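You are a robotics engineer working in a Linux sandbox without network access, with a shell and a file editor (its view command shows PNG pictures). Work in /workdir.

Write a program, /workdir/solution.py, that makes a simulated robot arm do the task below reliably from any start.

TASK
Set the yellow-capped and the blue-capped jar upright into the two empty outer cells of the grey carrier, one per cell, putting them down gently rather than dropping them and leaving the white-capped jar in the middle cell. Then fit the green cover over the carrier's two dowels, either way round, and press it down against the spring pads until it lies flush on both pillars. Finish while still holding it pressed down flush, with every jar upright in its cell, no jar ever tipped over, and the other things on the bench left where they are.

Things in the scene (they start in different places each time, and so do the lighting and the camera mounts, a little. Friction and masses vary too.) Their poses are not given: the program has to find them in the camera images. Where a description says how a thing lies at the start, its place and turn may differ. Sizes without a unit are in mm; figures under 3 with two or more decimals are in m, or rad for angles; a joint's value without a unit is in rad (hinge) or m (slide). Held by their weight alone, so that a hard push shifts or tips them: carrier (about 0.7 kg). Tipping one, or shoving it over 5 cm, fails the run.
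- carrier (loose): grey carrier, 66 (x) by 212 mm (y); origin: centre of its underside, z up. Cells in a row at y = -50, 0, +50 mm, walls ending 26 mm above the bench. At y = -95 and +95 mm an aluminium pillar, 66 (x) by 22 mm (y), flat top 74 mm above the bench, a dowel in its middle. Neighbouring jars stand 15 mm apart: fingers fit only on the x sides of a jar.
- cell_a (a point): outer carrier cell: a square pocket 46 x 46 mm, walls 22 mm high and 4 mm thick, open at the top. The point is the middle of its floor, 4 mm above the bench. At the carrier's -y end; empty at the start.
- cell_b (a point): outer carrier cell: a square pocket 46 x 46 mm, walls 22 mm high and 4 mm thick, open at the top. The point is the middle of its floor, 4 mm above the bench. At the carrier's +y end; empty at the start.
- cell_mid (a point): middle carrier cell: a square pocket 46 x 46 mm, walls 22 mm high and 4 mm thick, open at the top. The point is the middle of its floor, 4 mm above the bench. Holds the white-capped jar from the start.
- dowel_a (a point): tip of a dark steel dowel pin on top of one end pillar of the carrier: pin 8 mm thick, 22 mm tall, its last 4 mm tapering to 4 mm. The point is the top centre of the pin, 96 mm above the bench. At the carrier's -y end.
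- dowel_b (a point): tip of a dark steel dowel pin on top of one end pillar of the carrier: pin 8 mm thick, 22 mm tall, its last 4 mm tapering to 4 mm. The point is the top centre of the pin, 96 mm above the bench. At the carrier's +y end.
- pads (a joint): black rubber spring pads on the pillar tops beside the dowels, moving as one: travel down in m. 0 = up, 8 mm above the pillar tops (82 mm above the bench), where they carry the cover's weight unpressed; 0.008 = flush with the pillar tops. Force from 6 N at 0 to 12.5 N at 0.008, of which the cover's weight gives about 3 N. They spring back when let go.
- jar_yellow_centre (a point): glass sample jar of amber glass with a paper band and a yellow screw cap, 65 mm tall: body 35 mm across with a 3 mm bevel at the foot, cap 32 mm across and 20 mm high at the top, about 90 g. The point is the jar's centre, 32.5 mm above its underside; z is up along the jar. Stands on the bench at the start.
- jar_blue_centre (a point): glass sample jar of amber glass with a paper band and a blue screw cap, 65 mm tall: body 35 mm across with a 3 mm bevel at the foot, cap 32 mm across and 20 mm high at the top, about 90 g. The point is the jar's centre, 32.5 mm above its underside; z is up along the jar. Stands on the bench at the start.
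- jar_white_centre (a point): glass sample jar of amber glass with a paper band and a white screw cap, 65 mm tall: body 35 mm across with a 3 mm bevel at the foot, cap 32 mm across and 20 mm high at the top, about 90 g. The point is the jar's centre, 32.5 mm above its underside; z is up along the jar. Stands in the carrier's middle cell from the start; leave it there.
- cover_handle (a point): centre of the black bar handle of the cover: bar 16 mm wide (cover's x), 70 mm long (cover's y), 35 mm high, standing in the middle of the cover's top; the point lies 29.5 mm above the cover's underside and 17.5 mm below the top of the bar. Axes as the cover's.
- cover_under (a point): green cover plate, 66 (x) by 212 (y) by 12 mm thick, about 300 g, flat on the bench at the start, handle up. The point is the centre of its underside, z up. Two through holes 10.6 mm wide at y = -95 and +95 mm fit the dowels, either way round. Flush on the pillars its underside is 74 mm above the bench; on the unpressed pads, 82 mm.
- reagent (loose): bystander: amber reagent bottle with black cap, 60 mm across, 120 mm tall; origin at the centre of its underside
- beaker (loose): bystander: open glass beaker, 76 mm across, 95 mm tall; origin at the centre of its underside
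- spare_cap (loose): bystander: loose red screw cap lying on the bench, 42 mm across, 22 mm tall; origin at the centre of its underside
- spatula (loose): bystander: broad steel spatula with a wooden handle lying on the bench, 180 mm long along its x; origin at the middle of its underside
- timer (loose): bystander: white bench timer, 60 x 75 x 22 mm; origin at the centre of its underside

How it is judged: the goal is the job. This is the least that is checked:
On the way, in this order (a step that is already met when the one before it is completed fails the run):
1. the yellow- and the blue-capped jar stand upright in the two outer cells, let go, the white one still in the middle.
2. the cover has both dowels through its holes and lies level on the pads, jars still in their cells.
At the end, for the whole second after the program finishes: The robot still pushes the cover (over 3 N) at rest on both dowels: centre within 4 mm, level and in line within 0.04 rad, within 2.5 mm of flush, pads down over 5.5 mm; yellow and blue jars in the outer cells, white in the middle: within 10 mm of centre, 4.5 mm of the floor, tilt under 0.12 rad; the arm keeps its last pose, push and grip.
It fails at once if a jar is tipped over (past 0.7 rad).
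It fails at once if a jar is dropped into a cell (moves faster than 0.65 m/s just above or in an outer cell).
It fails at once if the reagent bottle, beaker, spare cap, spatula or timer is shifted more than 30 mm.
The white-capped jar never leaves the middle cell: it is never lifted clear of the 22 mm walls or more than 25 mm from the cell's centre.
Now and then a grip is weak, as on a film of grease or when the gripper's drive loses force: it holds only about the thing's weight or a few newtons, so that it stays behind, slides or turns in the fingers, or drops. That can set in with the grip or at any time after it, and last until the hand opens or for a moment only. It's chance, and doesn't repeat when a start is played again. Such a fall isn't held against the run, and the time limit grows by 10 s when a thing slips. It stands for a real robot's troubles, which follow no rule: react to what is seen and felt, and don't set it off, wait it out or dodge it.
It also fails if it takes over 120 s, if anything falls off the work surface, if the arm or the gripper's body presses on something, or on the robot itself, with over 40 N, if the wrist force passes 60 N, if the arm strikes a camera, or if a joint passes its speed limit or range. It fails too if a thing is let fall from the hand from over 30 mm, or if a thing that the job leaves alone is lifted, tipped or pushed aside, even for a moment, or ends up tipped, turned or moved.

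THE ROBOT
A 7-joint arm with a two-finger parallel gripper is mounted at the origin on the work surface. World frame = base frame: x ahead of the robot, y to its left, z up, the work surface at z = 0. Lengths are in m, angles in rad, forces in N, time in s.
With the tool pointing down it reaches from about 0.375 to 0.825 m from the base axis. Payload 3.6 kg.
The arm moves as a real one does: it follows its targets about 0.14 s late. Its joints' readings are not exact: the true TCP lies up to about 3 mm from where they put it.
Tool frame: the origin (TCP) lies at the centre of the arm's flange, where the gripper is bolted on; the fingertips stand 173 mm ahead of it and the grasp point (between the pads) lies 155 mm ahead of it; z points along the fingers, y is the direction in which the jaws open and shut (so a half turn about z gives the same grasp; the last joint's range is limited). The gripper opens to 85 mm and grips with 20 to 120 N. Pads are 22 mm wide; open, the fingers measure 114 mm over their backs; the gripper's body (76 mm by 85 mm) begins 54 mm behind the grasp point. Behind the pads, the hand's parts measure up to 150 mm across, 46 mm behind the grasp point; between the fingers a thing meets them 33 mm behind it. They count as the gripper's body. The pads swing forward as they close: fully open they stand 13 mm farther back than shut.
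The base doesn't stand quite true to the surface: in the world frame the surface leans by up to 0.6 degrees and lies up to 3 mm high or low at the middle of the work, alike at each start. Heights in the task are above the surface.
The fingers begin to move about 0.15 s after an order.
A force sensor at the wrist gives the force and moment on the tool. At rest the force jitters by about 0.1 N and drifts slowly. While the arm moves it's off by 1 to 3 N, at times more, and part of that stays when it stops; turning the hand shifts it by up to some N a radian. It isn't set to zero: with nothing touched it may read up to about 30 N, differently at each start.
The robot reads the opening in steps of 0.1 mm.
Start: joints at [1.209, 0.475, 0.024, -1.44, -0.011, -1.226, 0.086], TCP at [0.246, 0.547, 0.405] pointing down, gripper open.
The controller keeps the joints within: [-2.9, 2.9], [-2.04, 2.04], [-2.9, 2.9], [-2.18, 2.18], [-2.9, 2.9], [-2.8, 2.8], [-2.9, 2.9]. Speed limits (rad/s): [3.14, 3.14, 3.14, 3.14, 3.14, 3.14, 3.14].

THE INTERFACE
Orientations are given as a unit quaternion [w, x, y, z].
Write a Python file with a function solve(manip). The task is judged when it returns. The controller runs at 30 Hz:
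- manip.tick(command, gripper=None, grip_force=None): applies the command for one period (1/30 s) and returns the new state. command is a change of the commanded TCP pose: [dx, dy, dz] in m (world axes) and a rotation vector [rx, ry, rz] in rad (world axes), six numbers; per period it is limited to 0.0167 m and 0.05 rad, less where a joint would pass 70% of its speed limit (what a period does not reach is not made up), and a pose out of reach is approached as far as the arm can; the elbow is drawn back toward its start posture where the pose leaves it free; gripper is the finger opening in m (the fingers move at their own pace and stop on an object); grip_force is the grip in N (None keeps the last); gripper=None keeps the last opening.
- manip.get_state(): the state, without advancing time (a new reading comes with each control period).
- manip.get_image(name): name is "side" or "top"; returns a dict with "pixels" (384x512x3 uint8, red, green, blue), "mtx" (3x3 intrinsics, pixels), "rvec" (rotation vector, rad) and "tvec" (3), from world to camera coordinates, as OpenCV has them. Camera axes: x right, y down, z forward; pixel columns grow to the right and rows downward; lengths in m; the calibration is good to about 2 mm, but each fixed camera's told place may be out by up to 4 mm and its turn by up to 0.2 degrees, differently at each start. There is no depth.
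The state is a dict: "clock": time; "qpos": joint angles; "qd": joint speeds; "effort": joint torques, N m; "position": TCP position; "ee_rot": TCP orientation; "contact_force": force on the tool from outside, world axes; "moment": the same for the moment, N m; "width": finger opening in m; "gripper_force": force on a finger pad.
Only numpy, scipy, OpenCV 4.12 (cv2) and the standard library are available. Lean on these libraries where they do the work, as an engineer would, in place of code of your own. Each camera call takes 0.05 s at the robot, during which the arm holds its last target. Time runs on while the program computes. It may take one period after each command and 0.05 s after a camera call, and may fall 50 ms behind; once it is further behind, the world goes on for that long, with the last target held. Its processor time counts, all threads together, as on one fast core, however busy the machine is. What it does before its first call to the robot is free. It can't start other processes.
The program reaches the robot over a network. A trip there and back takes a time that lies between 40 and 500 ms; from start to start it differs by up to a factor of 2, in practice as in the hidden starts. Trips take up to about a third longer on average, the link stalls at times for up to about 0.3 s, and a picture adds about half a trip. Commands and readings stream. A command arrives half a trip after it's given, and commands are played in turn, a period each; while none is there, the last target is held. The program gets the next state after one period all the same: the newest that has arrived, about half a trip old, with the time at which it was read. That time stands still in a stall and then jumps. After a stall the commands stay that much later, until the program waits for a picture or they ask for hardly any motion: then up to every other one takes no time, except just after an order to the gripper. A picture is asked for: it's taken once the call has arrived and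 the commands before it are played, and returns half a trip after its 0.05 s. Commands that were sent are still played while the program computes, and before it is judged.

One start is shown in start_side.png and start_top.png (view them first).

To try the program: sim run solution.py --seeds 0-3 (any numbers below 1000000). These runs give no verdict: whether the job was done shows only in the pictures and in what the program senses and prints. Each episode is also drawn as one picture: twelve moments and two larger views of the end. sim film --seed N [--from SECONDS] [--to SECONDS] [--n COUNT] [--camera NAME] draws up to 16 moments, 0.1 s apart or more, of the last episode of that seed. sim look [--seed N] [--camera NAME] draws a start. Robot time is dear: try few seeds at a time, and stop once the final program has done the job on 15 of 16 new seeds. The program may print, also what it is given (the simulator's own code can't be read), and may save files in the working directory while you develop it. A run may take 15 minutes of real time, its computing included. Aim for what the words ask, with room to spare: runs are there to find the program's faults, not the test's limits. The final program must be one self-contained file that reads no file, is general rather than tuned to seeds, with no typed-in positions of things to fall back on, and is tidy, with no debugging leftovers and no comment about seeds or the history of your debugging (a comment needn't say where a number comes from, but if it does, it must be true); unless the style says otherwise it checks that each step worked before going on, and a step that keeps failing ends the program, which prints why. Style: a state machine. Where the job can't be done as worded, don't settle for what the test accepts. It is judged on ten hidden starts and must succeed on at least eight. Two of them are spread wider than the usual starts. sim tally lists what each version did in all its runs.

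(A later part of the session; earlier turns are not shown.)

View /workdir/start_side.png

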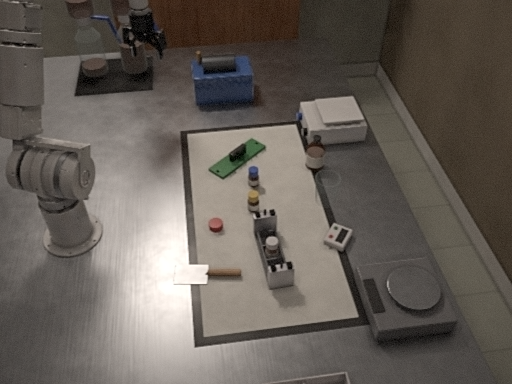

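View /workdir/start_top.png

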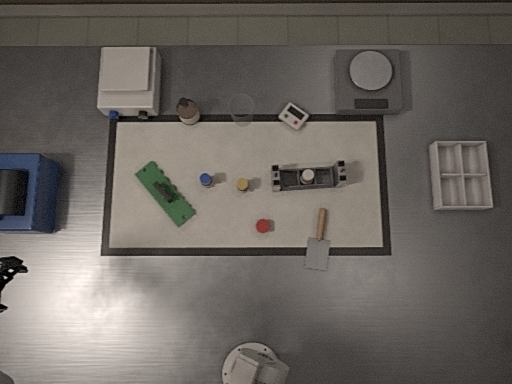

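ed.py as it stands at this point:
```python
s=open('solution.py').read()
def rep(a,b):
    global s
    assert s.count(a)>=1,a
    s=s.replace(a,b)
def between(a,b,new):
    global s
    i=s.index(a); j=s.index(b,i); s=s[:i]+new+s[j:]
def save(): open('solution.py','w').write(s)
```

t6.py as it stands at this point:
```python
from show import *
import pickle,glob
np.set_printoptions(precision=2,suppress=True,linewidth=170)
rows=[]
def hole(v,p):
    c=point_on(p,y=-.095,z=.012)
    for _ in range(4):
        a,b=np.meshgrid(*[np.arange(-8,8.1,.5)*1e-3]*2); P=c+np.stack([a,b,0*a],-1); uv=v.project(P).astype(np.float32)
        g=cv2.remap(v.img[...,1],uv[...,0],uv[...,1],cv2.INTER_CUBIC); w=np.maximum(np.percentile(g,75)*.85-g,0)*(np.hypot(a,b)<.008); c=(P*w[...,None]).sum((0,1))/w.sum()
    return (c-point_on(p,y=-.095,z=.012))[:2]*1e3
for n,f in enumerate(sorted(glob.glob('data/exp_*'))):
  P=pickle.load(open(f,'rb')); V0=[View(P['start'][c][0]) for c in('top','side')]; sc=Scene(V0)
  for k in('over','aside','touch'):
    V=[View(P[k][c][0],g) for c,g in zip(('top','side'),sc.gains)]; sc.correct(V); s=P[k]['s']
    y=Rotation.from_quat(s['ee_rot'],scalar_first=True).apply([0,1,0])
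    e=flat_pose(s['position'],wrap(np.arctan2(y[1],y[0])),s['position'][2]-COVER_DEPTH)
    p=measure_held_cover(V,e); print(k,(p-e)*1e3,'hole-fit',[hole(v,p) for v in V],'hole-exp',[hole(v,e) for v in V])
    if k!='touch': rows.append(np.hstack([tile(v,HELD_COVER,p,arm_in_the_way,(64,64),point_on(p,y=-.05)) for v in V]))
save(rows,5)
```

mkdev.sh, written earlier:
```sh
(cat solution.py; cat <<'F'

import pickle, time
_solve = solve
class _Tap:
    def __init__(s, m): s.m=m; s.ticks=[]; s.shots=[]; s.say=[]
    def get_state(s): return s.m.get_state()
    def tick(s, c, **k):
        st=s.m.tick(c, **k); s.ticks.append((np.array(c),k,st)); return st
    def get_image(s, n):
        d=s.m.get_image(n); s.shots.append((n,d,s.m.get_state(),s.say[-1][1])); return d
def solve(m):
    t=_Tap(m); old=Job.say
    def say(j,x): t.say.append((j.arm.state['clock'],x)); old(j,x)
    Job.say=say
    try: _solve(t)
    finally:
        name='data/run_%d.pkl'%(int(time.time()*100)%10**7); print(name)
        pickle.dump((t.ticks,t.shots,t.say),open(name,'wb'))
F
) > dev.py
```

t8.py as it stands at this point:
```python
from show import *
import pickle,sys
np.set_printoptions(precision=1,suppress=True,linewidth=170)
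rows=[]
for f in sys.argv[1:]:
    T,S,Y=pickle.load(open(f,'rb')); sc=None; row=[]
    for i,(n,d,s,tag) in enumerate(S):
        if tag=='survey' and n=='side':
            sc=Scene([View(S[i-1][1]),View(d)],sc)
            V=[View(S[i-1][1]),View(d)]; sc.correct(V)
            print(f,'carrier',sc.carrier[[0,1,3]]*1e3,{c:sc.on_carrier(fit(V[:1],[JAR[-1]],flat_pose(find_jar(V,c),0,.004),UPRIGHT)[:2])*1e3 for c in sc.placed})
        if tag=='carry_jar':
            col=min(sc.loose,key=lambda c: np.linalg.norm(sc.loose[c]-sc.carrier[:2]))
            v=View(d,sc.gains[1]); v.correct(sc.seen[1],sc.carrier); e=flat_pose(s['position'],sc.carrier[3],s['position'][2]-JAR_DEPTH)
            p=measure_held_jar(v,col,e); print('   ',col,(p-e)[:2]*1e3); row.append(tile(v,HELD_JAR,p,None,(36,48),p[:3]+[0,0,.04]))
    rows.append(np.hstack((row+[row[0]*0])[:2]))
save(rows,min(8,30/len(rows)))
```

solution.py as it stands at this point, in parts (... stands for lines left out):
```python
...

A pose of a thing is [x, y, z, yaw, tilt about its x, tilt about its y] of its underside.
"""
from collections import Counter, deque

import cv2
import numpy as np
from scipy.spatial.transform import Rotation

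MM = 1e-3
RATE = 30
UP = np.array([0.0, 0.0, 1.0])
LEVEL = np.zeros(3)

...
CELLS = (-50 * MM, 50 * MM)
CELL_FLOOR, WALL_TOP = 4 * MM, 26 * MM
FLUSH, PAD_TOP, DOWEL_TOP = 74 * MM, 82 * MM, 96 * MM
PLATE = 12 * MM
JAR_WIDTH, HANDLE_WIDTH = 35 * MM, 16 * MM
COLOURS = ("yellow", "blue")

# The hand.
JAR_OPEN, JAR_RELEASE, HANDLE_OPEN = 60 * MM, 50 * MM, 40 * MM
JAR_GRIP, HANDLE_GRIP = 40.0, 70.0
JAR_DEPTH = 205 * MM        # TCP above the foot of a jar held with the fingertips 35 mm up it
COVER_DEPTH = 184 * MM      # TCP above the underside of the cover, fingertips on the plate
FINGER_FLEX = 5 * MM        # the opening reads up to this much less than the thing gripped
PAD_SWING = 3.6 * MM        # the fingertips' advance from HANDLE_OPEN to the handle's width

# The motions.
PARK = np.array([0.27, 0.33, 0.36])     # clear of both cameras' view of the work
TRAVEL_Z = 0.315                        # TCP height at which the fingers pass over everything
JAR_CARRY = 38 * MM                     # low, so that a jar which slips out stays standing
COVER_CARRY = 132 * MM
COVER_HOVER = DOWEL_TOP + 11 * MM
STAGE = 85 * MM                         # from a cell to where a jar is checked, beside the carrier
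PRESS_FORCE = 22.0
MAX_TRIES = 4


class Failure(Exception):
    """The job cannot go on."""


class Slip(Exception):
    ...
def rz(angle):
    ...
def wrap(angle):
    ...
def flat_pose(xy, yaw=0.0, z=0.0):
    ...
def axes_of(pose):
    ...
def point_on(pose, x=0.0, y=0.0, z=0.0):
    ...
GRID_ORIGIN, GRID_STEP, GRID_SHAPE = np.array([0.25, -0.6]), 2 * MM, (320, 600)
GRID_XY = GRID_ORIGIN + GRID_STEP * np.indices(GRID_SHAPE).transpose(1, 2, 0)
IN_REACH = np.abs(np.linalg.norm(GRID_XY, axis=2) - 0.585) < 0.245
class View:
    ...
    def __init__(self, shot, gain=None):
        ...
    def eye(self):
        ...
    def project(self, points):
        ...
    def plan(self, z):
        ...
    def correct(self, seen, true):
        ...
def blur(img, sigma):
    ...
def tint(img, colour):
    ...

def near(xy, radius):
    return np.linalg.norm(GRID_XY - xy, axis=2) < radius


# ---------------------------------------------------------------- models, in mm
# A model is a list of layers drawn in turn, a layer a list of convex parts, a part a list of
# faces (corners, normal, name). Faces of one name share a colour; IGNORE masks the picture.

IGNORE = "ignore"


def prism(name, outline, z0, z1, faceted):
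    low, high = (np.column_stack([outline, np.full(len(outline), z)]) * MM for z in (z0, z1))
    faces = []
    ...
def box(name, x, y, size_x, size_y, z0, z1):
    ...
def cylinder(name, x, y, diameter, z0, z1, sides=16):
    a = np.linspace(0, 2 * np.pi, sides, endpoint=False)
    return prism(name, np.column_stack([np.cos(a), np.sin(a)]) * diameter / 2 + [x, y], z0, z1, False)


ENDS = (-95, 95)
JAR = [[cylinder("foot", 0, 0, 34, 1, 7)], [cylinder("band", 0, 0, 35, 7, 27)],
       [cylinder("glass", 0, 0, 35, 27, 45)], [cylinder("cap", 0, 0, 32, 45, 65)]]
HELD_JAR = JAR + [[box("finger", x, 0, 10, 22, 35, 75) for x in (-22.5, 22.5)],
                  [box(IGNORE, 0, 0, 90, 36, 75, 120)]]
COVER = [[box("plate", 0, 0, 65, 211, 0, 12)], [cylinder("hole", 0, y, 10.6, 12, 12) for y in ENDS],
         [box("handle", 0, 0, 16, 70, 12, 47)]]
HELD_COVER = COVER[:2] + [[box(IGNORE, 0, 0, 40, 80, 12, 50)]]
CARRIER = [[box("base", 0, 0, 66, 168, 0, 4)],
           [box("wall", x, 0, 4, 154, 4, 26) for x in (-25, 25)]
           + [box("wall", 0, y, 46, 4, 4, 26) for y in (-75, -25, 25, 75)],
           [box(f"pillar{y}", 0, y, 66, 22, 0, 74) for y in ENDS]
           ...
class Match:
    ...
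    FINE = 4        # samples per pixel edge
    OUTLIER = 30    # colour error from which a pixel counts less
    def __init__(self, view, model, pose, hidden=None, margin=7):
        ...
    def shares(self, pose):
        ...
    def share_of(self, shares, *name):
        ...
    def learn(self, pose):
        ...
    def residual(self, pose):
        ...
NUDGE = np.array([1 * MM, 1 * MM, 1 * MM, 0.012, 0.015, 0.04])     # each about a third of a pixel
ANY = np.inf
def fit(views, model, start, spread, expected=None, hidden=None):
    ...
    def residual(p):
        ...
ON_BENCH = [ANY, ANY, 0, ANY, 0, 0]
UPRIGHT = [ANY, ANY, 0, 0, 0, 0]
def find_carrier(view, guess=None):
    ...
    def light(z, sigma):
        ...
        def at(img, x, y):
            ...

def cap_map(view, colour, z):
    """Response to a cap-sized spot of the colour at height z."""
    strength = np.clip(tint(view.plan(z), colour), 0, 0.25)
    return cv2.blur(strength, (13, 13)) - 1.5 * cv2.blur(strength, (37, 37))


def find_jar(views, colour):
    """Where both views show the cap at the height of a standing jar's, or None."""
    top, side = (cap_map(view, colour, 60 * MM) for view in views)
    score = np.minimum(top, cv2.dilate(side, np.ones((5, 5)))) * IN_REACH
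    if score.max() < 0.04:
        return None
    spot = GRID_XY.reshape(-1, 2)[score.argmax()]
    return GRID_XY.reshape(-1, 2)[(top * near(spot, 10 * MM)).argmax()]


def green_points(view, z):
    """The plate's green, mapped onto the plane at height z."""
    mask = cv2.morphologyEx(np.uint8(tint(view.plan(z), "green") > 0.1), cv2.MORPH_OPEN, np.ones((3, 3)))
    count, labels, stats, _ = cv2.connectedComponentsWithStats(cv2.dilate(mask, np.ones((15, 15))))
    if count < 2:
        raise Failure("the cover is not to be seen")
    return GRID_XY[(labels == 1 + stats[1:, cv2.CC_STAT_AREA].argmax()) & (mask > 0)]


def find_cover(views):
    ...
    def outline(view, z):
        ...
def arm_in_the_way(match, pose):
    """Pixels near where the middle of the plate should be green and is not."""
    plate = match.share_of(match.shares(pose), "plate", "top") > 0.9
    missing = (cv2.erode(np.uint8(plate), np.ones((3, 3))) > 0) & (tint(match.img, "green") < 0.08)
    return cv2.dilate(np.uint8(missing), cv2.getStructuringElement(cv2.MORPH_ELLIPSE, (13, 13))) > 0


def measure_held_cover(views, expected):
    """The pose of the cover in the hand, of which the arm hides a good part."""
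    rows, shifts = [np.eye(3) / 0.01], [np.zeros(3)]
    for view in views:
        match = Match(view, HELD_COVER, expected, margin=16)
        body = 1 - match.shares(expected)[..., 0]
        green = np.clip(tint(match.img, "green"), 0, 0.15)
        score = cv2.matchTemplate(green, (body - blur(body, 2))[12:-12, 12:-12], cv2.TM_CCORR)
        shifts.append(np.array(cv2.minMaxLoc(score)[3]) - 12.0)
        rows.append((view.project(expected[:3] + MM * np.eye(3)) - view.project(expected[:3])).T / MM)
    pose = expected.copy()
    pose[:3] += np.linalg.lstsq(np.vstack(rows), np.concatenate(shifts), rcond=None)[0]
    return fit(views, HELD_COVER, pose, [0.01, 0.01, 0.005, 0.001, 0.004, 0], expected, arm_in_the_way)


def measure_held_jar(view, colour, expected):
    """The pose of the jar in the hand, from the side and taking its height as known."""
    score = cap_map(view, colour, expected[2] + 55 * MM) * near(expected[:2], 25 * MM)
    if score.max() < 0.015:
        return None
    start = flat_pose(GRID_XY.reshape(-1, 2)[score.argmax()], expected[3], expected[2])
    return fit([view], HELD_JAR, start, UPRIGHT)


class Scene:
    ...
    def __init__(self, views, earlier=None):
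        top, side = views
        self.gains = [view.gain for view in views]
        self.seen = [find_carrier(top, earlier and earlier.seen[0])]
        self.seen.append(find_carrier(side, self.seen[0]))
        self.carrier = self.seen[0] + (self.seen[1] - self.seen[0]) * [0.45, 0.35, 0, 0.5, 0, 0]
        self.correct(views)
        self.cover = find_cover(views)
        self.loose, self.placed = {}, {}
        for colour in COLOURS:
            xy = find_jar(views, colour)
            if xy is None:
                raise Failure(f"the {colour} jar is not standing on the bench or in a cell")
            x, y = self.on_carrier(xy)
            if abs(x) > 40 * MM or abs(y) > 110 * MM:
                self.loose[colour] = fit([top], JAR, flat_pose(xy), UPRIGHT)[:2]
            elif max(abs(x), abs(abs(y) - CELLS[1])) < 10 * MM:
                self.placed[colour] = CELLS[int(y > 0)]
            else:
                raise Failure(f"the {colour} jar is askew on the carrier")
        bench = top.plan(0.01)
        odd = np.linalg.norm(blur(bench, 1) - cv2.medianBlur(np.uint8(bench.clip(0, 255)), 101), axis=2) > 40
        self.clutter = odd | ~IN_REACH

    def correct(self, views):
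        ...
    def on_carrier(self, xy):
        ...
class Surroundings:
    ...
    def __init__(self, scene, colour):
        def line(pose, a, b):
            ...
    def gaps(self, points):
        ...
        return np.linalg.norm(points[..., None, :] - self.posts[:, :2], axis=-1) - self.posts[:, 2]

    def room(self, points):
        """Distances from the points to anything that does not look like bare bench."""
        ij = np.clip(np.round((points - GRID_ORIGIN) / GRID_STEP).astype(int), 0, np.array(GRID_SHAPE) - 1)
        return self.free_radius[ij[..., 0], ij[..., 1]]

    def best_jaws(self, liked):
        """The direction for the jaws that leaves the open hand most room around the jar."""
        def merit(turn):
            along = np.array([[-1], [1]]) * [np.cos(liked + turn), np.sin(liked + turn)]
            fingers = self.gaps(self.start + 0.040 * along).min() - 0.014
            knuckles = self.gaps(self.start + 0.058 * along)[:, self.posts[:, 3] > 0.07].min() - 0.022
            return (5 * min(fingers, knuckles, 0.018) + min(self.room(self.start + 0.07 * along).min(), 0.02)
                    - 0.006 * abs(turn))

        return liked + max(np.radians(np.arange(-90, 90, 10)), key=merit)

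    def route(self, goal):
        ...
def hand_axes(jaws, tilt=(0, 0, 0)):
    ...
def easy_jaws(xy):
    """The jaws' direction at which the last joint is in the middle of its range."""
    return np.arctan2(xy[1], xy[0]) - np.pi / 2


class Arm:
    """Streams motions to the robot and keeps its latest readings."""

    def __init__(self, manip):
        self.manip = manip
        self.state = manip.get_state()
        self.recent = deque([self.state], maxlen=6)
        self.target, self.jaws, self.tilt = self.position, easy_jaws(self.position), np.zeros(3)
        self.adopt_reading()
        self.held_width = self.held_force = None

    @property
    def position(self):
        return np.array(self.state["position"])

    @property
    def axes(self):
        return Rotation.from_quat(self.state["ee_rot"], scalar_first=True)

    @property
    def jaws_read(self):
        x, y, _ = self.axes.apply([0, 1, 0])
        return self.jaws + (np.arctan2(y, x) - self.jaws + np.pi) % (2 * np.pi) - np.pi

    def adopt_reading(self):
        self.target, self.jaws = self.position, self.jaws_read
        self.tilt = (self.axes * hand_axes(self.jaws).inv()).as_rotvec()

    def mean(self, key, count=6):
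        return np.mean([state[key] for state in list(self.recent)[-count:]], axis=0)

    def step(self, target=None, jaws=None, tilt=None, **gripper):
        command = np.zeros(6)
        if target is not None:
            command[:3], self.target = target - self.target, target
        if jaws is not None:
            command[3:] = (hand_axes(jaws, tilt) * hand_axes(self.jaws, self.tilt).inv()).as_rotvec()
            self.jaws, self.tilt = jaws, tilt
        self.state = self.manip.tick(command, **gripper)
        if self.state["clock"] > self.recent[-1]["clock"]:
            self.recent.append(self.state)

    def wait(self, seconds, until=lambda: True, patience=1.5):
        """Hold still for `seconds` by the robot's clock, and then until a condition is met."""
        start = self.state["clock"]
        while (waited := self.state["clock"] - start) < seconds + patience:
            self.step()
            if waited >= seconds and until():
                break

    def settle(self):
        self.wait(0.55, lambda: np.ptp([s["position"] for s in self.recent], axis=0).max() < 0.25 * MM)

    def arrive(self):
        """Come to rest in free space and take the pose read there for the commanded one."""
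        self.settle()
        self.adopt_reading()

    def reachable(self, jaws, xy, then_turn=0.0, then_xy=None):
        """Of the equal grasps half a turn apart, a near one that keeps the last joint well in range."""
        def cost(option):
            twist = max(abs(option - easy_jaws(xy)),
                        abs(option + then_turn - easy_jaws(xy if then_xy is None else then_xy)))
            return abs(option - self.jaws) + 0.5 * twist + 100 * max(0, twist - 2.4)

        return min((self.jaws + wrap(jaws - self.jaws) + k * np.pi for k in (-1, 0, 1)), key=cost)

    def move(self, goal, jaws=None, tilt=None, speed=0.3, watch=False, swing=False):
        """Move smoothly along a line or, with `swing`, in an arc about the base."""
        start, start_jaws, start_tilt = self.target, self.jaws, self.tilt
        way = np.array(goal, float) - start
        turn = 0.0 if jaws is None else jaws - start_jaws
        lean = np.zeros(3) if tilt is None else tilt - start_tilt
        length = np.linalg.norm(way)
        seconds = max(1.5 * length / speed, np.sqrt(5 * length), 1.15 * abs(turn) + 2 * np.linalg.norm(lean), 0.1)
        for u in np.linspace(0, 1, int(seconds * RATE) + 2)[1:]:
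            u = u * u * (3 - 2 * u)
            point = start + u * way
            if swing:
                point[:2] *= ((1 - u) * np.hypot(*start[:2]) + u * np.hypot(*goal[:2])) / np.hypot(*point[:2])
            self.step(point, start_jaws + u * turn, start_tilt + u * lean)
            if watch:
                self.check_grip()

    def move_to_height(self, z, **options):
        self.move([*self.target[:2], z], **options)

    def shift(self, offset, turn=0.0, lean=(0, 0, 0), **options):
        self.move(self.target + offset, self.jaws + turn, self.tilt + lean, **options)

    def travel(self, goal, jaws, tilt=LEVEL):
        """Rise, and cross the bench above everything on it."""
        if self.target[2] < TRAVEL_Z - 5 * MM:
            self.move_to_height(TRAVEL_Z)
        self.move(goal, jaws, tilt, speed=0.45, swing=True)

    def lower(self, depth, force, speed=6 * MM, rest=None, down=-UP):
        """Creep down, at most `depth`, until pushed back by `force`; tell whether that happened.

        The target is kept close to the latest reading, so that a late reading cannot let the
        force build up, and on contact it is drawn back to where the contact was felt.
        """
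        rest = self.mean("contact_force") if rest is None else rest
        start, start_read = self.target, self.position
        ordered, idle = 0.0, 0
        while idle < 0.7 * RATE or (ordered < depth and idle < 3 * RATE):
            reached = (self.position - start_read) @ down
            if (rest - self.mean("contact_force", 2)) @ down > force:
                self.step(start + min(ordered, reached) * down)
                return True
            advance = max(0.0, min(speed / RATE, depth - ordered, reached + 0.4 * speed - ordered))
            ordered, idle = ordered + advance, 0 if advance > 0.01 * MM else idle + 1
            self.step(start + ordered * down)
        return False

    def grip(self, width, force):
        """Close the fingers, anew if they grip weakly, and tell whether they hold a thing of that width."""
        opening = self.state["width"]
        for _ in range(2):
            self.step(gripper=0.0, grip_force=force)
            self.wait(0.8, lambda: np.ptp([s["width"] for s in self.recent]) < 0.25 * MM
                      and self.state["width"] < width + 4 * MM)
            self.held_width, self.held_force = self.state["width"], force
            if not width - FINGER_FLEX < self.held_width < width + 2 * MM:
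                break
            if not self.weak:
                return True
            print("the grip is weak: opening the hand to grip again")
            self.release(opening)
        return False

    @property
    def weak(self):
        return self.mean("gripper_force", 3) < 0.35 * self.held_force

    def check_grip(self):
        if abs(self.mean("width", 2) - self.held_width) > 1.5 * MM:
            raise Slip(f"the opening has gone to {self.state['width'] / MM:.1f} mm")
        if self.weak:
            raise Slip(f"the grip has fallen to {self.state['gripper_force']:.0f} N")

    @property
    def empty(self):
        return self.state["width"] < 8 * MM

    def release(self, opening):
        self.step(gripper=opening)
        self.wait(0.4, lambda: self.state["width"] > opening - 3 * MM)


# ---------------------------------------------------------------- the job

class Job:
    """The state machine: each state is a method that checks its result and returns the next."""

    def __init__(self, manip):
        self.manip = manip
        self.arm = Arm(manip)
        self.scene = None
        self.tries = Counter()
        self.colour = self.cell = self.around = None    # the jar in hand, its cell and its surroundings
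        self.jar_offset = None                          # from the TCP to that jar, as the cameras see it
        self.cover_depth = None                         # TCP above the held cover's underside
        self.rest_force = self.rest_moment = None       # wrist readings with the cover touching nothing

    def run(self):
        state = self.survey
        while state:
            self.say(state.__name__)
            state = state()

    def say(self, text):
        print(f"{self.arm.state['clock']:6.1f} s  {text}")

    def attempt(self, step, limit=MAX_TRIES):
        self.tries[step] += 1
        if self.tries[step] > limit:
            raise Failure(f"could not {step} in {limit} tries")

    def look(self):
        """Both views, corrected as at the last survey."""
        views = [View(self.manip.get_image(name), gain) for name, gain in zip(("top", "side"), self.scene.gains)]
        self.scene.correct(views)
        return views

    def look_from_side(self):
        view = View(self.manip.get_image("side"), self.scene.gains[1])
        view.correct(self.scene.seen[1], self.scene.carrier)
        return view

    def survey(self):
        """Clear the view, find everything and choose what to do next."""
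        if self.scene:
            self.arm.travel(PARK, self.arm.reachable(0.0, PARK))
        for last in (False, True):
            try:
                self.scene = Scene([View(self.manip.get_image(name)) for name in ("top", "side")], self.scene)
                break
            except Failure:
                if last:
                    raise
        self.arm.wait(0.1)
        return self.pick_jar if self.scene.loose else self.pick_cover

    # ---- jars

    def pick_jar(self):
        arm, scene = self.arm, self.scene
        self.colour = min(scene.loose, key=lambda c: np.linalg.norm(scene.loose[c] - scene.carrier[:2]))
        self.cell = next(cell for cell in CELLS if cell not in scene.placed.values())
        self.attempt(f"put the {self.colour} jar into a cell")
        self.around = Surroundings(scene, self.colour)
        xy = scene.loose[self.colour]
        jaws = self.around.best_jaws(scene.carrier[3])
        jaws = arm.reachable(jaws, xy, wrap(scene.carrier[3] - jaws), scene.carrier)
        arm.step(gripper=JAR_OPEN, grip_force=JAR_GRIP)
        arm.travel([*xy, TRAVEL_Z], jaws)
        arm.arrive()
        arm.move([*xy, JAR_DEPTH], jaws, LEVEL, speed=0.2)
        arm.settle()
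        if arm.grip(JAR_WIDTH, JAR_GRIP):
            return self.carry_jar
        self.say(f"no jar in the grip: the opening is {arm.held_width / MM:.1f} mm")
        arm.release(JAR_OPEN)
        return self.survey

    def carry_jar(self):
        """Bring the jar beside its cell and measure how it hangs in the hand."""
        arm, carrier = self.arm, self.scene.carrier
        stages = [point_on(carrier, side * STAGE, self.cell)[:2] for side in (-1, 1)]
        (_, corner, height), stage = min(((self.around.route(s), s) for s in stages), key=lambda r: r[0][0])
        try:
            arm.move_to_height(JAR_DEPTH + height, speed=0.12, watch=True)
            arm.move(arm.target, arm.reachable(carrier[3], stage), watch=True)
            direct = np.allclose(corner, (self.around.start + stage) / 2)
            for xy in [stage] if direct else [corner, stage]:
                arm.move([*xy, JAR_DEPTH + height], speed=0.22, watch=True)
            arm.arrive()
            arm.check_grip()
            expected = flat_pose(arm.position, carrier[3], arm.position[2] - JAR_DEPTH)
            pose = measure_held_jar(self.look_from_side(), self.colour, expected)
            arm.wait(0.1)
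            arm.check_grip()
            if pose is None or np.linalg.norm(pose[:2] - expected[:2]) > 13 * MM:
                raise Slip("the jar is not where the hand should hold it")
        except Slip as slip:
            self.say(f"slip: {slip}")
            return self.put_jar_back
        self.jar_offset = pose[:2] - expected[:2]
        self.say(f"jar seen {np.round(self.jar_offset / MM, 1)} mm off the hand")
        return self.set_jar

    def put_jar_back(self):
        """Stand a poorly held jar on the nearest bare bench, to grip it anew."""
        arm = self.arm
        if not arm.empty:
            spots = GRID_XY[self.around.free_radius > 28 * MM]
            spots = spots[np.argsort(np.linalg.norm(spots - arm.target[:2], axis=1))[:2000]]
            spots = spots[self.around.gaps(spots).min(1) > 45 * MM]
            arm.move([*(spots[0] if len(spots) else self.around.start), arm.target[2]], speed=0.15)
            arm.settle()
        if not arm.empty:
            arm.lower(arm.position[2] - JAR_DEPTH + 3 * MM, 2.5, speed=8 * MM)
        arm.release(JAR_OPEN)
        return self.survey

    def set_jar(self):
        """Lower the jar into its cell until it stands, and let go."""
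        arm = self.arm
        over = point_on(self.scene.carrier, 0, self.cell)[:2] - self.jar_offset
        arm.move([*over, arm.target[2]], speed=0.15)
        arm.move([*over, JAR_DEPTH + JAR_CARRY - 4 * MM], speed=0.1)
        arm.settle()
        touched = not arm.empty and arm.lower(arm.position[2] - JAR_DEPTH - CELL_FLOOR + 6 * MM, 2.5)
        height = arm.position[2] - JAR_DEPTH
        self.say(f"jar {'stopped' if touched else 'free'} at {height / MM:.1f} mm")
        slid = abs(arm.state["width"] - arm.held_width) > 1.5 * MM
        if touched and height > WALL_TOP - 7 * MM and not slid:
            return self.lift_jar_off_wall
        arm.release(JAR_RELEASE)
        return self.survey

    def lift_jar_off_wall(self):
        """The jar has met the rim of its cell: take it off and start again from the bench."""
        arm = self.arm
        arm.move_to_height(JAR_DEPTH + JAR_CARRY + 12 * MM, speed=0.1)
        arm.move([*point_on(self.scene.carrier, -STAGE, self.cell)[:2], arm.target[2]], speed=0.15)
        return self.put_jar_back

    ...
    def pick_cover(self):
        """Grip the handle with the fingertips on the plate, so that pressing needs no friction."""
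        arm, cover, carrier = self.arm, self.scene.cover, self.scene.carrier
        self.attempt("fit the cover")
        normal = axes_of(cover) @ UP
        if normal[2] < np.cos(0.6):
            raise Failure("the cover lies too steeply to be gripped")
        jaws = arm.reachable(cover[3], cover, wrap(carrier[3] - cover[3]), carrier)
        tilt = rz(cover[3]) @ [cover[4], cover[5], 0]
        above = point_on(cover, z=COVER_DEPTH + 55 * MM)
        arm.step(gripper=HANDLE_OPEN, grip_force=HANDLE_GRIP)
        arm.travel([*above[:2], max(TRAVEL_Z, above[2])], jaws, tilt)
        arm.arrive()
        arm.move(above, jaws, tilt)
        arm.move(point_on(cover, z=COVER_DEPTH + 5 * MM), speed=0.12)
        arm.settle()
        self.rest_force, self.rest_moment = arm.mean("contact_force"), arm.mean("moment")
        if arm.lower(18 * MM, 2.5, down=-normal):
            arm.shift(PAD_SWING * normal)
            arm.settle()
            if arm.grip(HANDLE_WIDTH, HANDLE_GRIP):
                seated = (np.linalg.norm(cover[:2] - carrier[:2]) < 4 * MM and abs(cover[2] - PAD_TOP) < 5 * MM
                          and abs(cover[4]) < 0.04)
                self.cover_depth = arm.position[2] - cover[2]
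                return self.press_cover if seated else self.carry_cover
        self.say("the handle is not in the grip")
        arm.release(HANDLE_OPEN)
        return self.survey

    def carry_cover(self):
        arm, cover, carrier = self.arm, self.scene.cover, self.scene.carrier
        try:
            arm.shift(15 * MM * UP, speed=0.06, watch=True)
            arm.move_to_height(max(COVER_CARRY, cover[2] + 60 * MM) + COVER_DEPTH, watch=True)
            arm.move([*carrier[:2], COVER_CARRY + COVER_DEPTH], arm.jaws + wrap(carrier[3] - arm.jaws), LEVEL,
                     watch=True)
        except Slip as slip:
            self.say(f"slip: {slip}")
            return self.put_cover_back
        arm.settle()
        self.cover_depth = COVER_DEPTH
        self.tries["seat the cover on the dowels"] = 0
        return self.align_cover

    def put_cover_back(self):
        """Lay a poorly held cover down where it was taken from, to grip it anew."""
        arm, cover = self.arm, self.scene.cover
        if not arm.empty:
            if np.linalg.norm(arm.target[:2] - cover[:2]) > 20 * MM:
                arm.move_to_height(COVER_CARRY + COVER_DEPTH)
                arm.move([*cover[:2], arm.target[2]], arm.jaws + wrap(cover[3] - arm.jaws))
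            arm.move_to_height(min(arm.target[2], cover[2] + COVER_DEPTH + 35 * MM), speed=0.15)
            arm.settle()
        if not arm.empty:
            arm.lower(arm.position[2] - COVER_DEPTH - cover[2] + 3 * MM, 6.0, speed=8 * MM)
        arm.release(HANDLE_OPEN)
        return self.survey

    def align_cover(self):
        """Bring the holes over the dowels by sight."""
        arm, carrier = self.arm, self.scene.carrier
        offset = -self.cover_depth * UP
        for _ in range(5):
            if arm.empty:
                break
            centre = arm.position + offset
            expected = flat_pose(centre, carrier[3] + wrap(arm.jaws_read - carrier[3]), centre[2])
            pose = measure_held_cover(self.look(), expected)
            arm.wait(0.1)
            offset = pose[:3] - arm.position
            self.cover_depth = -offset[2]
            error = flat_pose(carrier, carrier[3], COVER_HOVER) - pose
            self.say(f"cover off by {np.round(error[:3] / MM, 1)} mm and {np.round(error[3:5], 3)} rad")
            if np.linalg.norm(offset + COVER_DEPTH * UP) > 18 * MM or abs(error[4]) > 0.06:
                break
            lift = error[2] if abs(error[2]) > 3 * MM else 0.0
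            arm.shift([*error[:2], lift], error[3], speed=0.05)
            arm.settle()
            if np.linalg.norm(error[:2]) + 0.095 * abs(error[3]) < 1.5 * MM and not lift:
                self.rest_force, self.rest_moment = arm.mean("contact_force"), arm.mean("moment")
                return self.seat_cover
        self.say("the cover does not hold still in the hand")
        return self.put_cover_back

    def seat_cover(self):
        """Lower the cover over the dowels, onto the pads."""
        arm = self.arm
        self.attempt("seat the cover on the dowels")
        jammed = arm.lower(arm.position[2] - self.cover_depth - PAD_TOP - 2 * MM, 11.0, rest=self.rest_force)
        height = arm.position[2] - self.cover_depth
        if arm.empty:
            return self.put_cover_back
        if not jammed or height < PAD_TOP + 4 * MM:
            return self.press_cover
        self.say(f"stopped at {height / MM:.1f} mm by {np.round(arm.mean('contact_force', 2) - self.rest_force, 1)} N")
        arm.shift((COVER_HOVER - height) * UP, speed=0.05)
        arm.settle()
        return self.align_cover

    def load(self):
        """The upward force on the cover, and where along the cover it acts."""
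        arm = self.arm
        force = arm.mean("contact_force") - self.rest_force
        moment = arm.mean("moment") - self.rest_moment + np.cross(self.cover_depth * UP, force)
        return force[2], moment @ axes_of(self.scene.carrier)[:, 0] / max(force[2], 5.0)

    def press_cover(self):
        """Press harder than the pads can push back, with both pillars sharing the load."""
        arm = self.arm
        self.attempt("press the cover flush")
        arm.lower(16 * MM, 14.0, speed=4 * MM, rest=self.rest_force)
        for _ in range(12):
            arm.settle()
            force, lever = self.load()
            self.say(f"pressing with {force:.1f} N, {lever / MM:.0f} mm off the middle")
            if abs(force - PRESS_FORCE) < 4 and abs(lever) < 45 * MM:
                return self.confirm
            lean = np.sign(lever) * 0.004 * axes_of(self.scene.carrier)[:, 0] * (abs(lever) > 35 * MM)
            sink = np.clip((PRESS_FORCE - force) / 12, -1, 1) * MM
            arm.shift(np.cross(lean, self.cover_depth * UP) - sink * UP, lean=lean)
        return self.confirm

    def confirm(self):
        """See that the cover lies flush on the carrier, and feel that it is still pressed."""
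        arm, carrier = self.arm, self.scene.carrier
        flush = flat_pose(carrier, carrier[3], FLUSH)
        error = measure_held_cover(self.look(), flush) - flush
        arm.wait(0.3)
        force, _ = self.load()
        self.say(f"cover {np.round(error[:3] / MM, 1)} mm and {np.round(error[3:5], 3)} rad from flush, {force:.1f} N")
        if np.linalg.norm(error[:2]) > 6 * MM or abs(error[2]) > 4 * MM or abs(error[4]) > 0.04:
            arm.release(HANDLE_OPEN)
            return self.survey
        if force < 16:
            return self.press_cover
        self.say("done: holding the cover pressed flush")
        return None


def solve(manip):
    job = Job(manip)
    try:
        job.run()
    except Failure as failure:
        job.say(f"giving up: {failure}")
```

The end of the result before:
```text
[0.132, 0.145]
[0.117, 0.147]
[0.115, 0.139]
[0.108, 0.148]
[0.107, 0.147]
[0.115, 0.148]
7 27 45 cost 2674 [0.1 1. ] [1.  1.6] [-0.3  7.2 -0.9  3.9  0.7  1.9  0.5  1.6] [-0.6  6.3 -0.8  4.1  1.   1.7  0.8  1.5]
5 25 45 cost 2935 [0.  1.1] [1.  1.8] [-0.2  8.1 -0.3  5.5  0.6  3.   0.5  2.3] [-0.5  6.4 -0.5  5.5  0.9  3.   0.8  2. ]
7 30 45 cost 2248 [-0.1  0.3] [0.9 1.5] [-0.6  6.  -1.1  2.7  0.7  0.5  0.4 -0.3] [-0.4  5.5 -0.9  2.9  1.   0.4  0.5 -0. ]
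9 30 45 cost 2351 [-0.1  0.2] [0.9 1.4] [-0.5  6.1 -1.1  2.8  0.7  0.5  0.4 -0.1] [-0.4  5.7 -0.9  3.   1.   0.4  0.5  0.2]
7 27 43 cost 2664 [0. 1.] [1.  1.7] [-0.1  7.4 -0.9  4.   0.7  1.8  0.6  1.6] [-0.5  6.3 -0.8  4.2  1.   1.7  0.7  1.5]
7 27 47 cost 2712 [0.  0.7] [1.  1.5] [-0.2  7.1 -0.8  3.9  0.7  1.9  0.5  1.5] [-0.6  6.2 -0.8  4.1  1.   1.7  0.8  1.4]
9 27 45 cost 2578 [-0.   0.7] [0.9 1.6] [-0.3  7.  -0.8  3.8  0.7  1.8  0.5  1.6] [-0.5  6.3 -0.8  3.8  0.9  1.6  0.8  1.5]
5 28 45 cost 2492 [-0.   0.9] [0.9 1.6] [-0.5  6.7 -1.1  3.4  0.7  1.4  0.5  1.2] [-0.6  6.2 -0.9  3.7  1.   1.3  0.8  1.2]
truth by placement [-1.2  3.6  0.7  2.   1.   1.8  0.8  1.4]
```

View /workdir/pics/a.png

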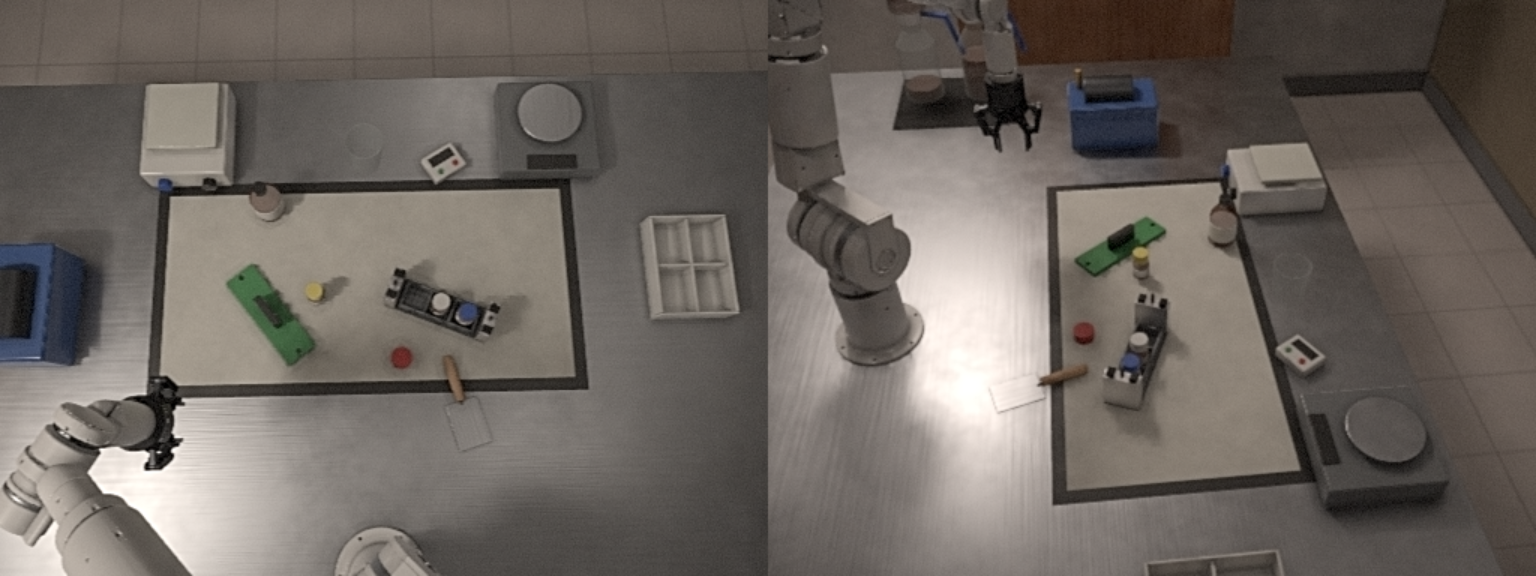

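```bash
cd /workdir; python3 - <<'E'
from ed import *
between("JAR = [[","COVER = [[",'''JAR = [[cylinder("foot", 0, 0, 33, 1, 8)], [cylinder("band", 0, 0, 34.5, 8, 30)],
       [cylinder("glass", 0, 0, 34.5, 30, 45)], [cylinder("cap", 0, 0, 31.5, 45, 65)]]
HELD_JAR = JAR + [[box("finger", x, 0, 7, 22, 35, 75) for x in (-20.5, 20.5)]]
''')
rep("faces (corners, normal, name). Faces of one name share a colour; IGNORE masks the picture.","faces (corners, normal, name). Faces of one name share a colour; IGNORE masks the picture.\n# Drawing fattens outlines a little, so some parts are modelled slightly undersize.")
rep("PARK = np.array([0.27, 0.33, 0.36])","PARK = np.array([0.25, 0.34, 0.36])")
rep("COVER_DEPTH = 184 * MM","COVER_DEPTH = 185 * MM")
rep("0.35 * self.held_force","0.6 * self.held_force")
between("def find_jar","def green_points",'''def standing_caps(views, colour):
    """How well both views agree on a cap of the colour at the height of a standing jar's."""
    top, side = (cap_map(view, colour, 60 * MM) for view in views)
    return np.minimum(top, cv2.dilate(side, np.ones((5, 5)))) * IN_REACH


def peak(score):
    return GRID_XY.reshape(-1, 2)[score.argmax()]


''')
between("def measure_held_cover","def measure_held_jar",'''def measure_held_cover(views, expected):
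    """The pose of the cover in the hand, of which the arm hides a good part."""
    steps = np.arange(-12, 13) * 2 * MM
    offsets = np.stack(np.meshgrid(steps, steps, steps), axis=-1).reshape(-1, 3)
    score = -2 * np.linalg.norm(offsets, axis=1)
    for view in views:
        match = Match(view, HELD_COVER, expected, margin=20)
        body = 1 - match.shares(expected)[..., 0]
        green = np.clip(tint(match.img, "green"), 0, 0.15)
        overlap = cv2.matchTemplate(green, (body - blur(body, 2))[16:-16, 16:-16], cv2.TM_CCORR)
        shifts = view.project(expected[:3] + offsets) - view.project(expected[:3]) + 16
        score += map_coordinates(overlap, shifts.T[::-1], order=1)
    start = expected + np.r_[offsets[score.argmax()], 0, 0, 0]
    return fit(views, HELD_COVER, start, [0.01, 0.01, 0.003, 0.001, 0.004, 0], expected, arm_in_the_way)


''')
rep("from scipy.spatial","from scipy.ndimage import map_coordinates\nfrom scipy.spatial")
rep("start = flat_pose(GRID_XY.reshape(-1, 2)[score.argmax()], expected[3], expected[2])\n    return fit([view], HELD_JAR, start, UPRIGHT)","return fit([view], HELD_JAR, flat_pose(peak(score), expected[3], expected[2]), UPRIGHT)")
between("        self.loose, self.placed = {}, {}","            x, y = self.on_carrier",'''        self.loose, self.placed = {}, {}
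        self.decoys = earlier.decoys if earlier else {}     # other things of a cap's colour
        for colour in COLOURS:
            score = standing_caps(views, colour)
            if not earlier:
                self.decoys[colour] = cv2.dilate(np.uint8((score > 0.02) & ~near(peak(score), 40 * MM)),
                                                 np.ones((7, 7))) > 0
            score[self.decoys[colour]] = 0
            if score.max() < 0.04:
                raise Failure(f"the {colour} jar is not standing on the bench or in a cell")
            xy = peak(cap_map(top, colour, 62 * MM) * near(peak(score), 10 * MM))
''')
# survey
between("    def survey(self):","    # ---- jars",'''    def park(self):
        self.arm.travel(PARK, self.arm.reachable(0.0, PARK))

    def survey(self):
        """Find everything and choose what to do next."""
        try:
            self.scene = Scene([View(self.manip.get_image(name)) for name in ("top", "side")], self.scene)
        except Failure as failure:
            self.say(failure)
            self.attempt("make out the scene", 2)
            return self.survey
        self.arm.wait(0.1)
        return self.pick_jar if self.scene.loose else self.pick_cover

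    def let_go_of_jar(self):
        self.arm.release(JAR_RELEASE)
        self.park()
        return self.survey

''')
rep('''        arm.release(JAR_OPEN)
        return self.survey''','''        return self.let_go_of_jar''')
rep('''        arm.release(JAR_RELEASE)
        return self.survey''','''        return self.let_go_of_jar''')
rep('''        arm.release(HANDLE_OPEN)
        return self.survey''','''        return self.let_go_of_cover''')
rep('''            arm.release(HANDLE_OPEN)
            return self.survey''','''            return self.let_go_of_cover''')
rep('''    def align_cover(self):''','''    def let_go_of_cover(self):
        """Find the cover again. Where it lies on the carrier it hides it, so the last survey has to do."""
        self.arm.release(HANDLE_OPEN)
        self.park()
        self.scene.cover = find_cover(self.look())
        self.arm.wait(0.1)
        return self.pick_cover if self.scene.cover[2] > 15 * MM else self.survey

    def align_cover(self):''')
between("            pose = measure_held_jar(","    def put_jar_back",'''            view = self.look_from_side()
            pose = measure_held_jar(view, self.colour, expected)
            arm.wait(0.1)
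            arm.check_grip()
            if pose is None or np.linalg.norm(pose[:2] - expected[:2]) > 14 * MM:
                raise Slip("the jar is not where the hand should hold it")
        except Slip as slip:
            self.say(f"slip: {slip}")
            return self.put_jar_back
        # A jar that has slid down in the fingers seems nearer to the camera than it is.
        offset, sight = pose[:2] - expected[:2], (view.eye - pose[:3])[:2]
        sight /= np.linalg.norm(sight)
        sag = max(0.0, offset @ sight - 4 * MM)
        self.jar_offset = offset - sag * sight
        self.say(f"jar seen {np.round(offset / MM, 1)} mm off the hand")
        if sag:
            arm.shift(sag * UP)
        return self.set_jar

''')
between('''        if not arm.empty:
            spots''','''        if not arm.empty:
            arm.lower(arm.position[2] - JAR_DEPTH + 3''','''        if not arm.empty and np.linalg.norm(arm.target[:2] - self.around.start) > 8 * MM:
            arm.move([*self.around.bare_spot(arm.target[:2]), arm.target[2]], speed=0.15)
        arm.settle()
''')
rep('''    def best_jaws(''','''    def bare_spot(self, xy):
        """The nearest place to stand the jar."""
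        spots = np.vstack([GRID_XY[::2, ::2][self.free_radius[::2, ::2] > 28 * MM], self.start])
        spots = spots[np.argsort(np.linalg.norm(spots - xy, axis=1))[:2000]]
        spots = spots[self.gaps(spots).min(1) > 45 * MM]
        return spots[0] if len(spots) else self.start

    def best_jaws(''')
rep('''        arm.move([*over, JAR_DEPTH + JAR_CARRY - 4 * MM], speed=0.1)
''','''        if arm.target[2] > JAR_DEPTH + JAR_CARRY + 15 * MM:
            arm.move_to_height(JAR_DEPTH + JAR_CARRY + 15 * MM, speed=0.1)
''')
rep('''        arm.move([*point_on(self.scene.carrier, -STAGE, self.cell)[:2], arm.target[2]], speed=0.15)''','''        arm.move([*self.stage, arm.target[2]], speed=0.15)''')
rep("        try:\n            arm.move_to_height(JAR_DEPTH + height","        self.stage = stage\n        try:\n            arm.move_to_height(JAR_DEPTH + height")
rep("        self.jar_offset = None ","        self.stage = None                               # the place beside that cell where it is checked\n        self.jar_offset = None ")
rep("        self.rest_force = self.rest_moment = None ","        self.aim = np.zeros(3)                          # correction to the dowels' place, learnt by touch\n        self.rest_force = self.rest_moment = None ")
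rep("error = flat_pose(carrier, carrier[3], COVER_HOVER) - pose","error = flat_pose(carrier[:3] + self.aim, carrier[3], COVER_HOVER) - pose")
rep('''        self.tries["seat the cover on the dowels"] = 0\n''','')
between("    def seat_cover","def solve",'''    def seat_cover(self):
        """Lower the cover over the dowels and onto the pads."""
        arm = self.arm
        self.attempt("get the cover over the dowels", len(SEARCH) + 1)
        stopped = arm.lower(arm.position[2] - self.cover_depth - FLUSH + 6 * MM, FLUSH_FORCE, 5 * MM, self.rest_force)
        height = arm.position[2] - self.cover_depth
        if arm.empty:
            return self.let_go_of_cover
        if not stopped or height < PAD_TOP + 2 * MM:
            return self.press_cover
        force = arm.mean("contact_force", 2) - self.rest_force
        self.say(f"cover stopped at {height / MM:.1f} mm by {np.round(force, 1)} N")
        sideways = np.linalg.norm(force[:2])
        if sideways > 0.35 * force[2]:      # on a dowel's taper, which pushes the way to go
            self.aim[:2] += 1.5 * MM * force[:2] / sideways
        else:
            self.tries["search"] += 1
            self.aim = axes_of(self.scene.carrier) @ SEARCH[(self.tries["search"] - 1) % len(SEARCH)]
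        arm.shift((COVER_HOVER - height) * UP, speed=0.05)
        arm.settle()
        return self.align_cover

    def load(self):
        """The upward force on the cover, and its levers about the carrier's x and y axes."""
        arm = self.arm
        force = arm.mean("contact_force") - self.rest_force
        moment = arm.mean("moment") - self.rest_moment + np.cross(self.cover_depth * UP, force)
        return force[2], (moment @ axes_of(self.scene.carrier))[:2] / max(force[2], 5.0)

    def press_cover(self):
        """Press harder than the pads can push back, and lean until both pillars share the load."""
        arm = self.arm
        self.attempt("press the cover flush")
        for _ in range(7):
            arm.settle()
            force, levers = self.load()
            self.say(f"pressing with {force:.1f} N on levers of {np.round(levers / MM)} mm")
            uneven = np.abs(levers) > [45 * MM, 24 * MM]
            if force < FLUSH_FORCE - 2:
                arm.lower(20 * MM, FLUSH_FORCE, 4 * MM, self.rest_force)
            elif abs(force - PRESS_FORCE) > 4 or uneven.any():
                lean = axes_of(self.scene.carrier)[:, :2] @ (0.004 * np.sign(levers) * uneven)
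                sink = np.clip((PRESS_FORCE - force) / STIFFNESS, -MM, MM)
                arm.shift(np.cross(lean, self.cover_depth * UP) - sink * UP, lean=lean)
            else:
                break
        return self.confirm

    def confirm(self):
        """See that the cover lies flush on the carrier, and feel that it is still pressed."""
        arm, carrier = self.arm, self.scene.carrier
        flush = flat_pose(carrier, carrier[3], FLUSH)
        error = measure_held_cover(self.look(), flush) - flush
        arm.wait(0.3)
        force, levers = self.load()
        self.say(f"cover {np.round(error[:3] / MM, 1)} mm and {np.round(error[3:5], 3)} rad from flush, {force:.1f} N")
        if arm.empty or np.linalg.norm(error[:2]) > 7 * MM or abs(error[2]) > 5 * MM or abs(error[4]) > 0.04:
            return self.let_go_of_cover
        if force < FLUSH_FORCE or abs(levers[0]) > 70 * MM:
            return self.press_cover
        self.say("done: holding the cover pressed flush")
        return None


''')
rep("PRESS_FORCE = 22.0\n",'''FLUSH_FORCE = 16.0                      # more than the pads alone can push back
PRESS_FORCE = 23.0
STIFFNESS = 10 / MM                     # of the arm against something hard, roughly
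SEARCH = np.array([[0, 3, 0], [0, -3, 0], [3, 0, 0], [-3, 0, 0]]) * MM     # offsets to try after missing a dowel
''')
save()
E
sed -i 's/find_jar(V,c)/peak(standing_caps(V,c))/' t8.py; OMP_NUM_THREADS=1 python3 t6.py | cut -c1-60; sh mkdev.sh; sim run dev.py --seeds 2-5
```

```text
over [ 1.82  1.45  0.11 -0.06 -2.03  0.  ] hole-fit [array([
aside [ 1.66  1.32 -0.1   0.57 -1.85  0.  ] hole-fit [array(
touch [ 1.47  0.92  0.75  0.41 -1.65  0.  ] hole-fit [array(
over [-1.13  2.5   0.69 -1.02 -5.98  0.  ] hole-fit [array([
aside [-1.65  2.56  0.87 -0.89 -9.97  0.  ] hole-fit [array(
touch [ -1.25   2.57   0.74  -0.92 -10.69   0.  ] hole-fit [
over [-0.22  1.23  0.78 -1.17 -0.91  0.  ] hole-fit [array([
aside [-1.63  1.49  1.59 -0.1  -0.65  0.  ] hole-fit [array(
touch [-1.68  1.4   1.54 -0.12 -1.57  0.  ] hole-fit [array(
seed 2: ran (75.33 s, 1.52 s of it while the program computed)
  peaks (forces smoothed over 0.04 s; joint_speed as a share of its limit): {'wrist_N': 19.14, 'joint_speed': 0.34}
  printed:
       0.0 s  survey
       1.0 s  pick_jar
       6.2 s  carry_jar
      11.1 s  jar seen [ 4.6 -0.9] mm off the hand
      11.1 s  set_jar
      18.2 s  jar stopped at 6.6 mm
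      18.2 s  let_go_of_jar
      21.6 s  survey
      22.6 s  pick_jar
    the grip is weak: opening the hand to grip again
      29.2 s  carry_jar
      32.8 s  jar seen [4.1 0.7] mm off the hand
      32.8 s  set_jar
      40.0 s  jar stopped at 5.7 mm
      40.0 s  let_go_of_jar
      43.2 s  survey
      44.2 s  pick_cover
      51.7 s  carry_cover
      56.1 s  align_cover
      56.8 s  cover off by [ -4.6  -0.8 -24.6] mm and [ 0.001 -0.   ] rad
      58.9 s  cover off by [ 0.7 -0.3 -0.2] mm and [-0.    -0.002] rad
      59.6 s  seat_cover
      69.7 s  press_cover
      70.3 s  pressing with 15.9 N on levers of [-23.  15.] mm
      71.0 s  pressing with 15.9 N on levers of [-23.  17.] mm
      71.7 s  pressing with 16.3 N on levers of [-23.  17.] mm
      72.5 s  pressing with 18.2 N on levers of [-21.  19.] mm
      73.2 s  pressing with 22.5 N on levers of [-17.  17.] mm
      73.2 s  confirm
      73.9 s  cover [ 0.1 -0.1  1.5] mm and [-0.001 -0.001] rad from flush, 22.5 N
      73.9 s  done: holding the cover pressed flush
    data/run_1950666.pkl
seed 3: stopped at 130.01 s: out of time (130.01 s, 3.99 s of it while the program computed)
  peaks (forces smoothed over 0.04 s; joint_speed as a share of its limit): {'wrist_N': 23.68, 'joint_speed': 0.37}
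  printed:
       0.0 s  survey
       1.1 s  pick_jar
       6.5 s  carry_jar
      11.2 s  jar seen [ 1.8 -1.1] mm off the hand
      11.2 s  set_jar
      19.2 s  jar stopped at 5.9 mm
      19.2 s  let_go_of_jar
      22.7 s  survey
      23.9 s  pick_jar
      30.0 s  carry_jar
      35.2 s  jar seen [ 1.2 -0.5] mm off the hand
      35.2 s  set_jar
      42.9 s  jar stopped at 6.1 mm
      42.9 s  let_go_of_jar
      46.2 s  survey
      47.4 s  pick_cover
      59.0 s  carry_cover
      63.3 s  align_cover
      64.2 s  cover off by [  0.5   1.1 -22.7] mm and [-0.001  0.003] rad
      67.1 s  cover off by [ 0.2  2.3 -2.5] mm and [0.001 0.004] rad
      68.7 s  cover off by [-0.8 -3.5  2.3] mm and [-0.     0.002] rad
      70.4 s  cover off by [ 0.6  1.8 -0.4] mm and [-0.     0.003] rad
      72.0 s  cover off by [ 0.3  1.9 -2.8] mm and [0.    0.005] rad
      72.9 s  the cover does not hold still in the hand
      72.9 s  put_cover_back
      82.0 s  let_go_of_cover
      86.4 s  survey
      87.4 s  pick_cover
      96.6 s  carry_cover
      98.5 s  slip: the grip has fallen to 36 N
      98.5 s  put_cover_back
     101.2 s  let_go_of_cover
     105.8 s  survey
     107.1 s  pick_cover
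     118.9 s  carry_cover
     122.7 s  align_cover
     123.5 s  cover off by [  0.7   0.4 -23.4] mm and [-0.001  0.003] rad
     126.6 s  cover off by [ 0.1  2.3 -2.7] mm and [0.001 0.004] rad
     128.1 s  cover off by [-0.9 -3.8  2.4] mm and [-0.     0.001] rad
     129.7 s  cover off by [ 0.4  2.5 -1.2] mm and [-0.     0.003] rad
    data/run_1964195.pkl
seed 4: ran (80.77 s, 1.75 s of it while the program computed)
  peaks (forces smoothed over 0.04 s; joint_speed as a share of its limit): {'wrist_N': 19.43, 'joint_speed': 0.53}
  printed:
       0.0 s  survey
       1.4 s  pick_jar
       7.4 s  carry_jar
      12.1 s  jar seen [-3.6 -1.7] mm off the hand
      12.1 s  set_jar
      21.9 s  jar stopped at 6.1 mm
      21.9 s  let_go_of_jar
      25.2 s  survey
      26.6 s  pick_jar
      31.4 s  carry_jar
      34.5 s  jar seen [-2.3  5.4] mm off the hand
      34.5 s  set_jar
      42.4 s  jar stopped at 5.9 mm
      42.4 s  let_go_of_jar
      45.5 s  survey
      47.0 s  pick_cover
    the grip is weak: opening the hand to grip again
      58.0 s  carry_cover
      62.8 s  align_cover
      63.9 s  cover off by [  3.4  -0.3 -21.9] mm and [0.002 0.003] rad
      67.2 s  cover off by [-0.1 -0.   0.5] mm and [-0.     0.004] rad
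      67.9 s  seat_cover
      77.5 s  press_cover
      78.1 s  pressing with 20.6 N on levers of [-20. -15.] mm
      78.1 s  confirm
      79.2 s  cover [0.2 0.2 0.2] mm and [-0.001 -0.004] rad from flush, 20.3 N
      79.2 s  done: holding the cover pressed flush
    data/run_1951341.pkl
seed 5: ran (79.12 s, 1.7 s of it while the program computed)
  peaks (forces smoothed over 0.04 s; joint_speed as a share of its limit): {'wrist_N': 18.69, 'joint_speed': 0.48}
  printed:
       0.0 s  survey
       1.2 s  pick_jar
       7.3 s  carry_jar
      12.1 s  jar seen [-0.8  0.7] mm off the hand
      12.1 s  set_jar
      19.6 s  jar stopped at 5.7 mm
      19.6 s  let_go_of_jar
      23.1 s  survey
      24.2 s  pick_jar
      29.0 s  carry_jar
      33.8 s  jar seen [-1.3  3.8] mm off the hand
      33.8 s  set_jar
      41.1 s  jar stopped at 5.9 mm
      41.1 s  let_go_of_jar
      44.5 s  survey
      45.6 s  pick_cover
      55.4 s  carry_cover
      60.4 s  align_cover
      61.2 s  cover off by [  1.6  -2.2 -23.4] mm and [ 0.001 -0.001] rad
      64.3 s  cover off by [-0.2 -0.   0.2] mm and [-0.     0.001] rad
      65.0 s  seat_cover
      73.4 s  press_cover
      74.0 s  pressing with 16.4 N on levers of [-24.  -3.] mm
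      74.7 s  pressing with 16.3 N on levers of [-25.  -2.] mm
      75.5 s  pressing with 16.3 N on levers of [-24.  -3.] mm
      76.2 s  pressing with 16.4 N on levers of [-24.   0.] mm
      76.9 s  pressing with 19.3 N on levers of [-21.   2.] mm
      76.9 s  confirm
      77.7 s  cover [0.4 0.1 1.6] mm and [-0.  0.] rad from flush, 19.2 N
      77.7 s  done: holding the cover pressed flush
    data/run_1951544.pkl
seed 2 drawn, picture: /workdir/pics/film_21_2.png
seed 3 drawn, picture: /workdir/pics/film_21_3.png
seed 4 drawn, picture: /workdir/pics/film_21_4.png
seed 5 drawn, picture: /workdir/pics/film_21_5.png
4 run
```

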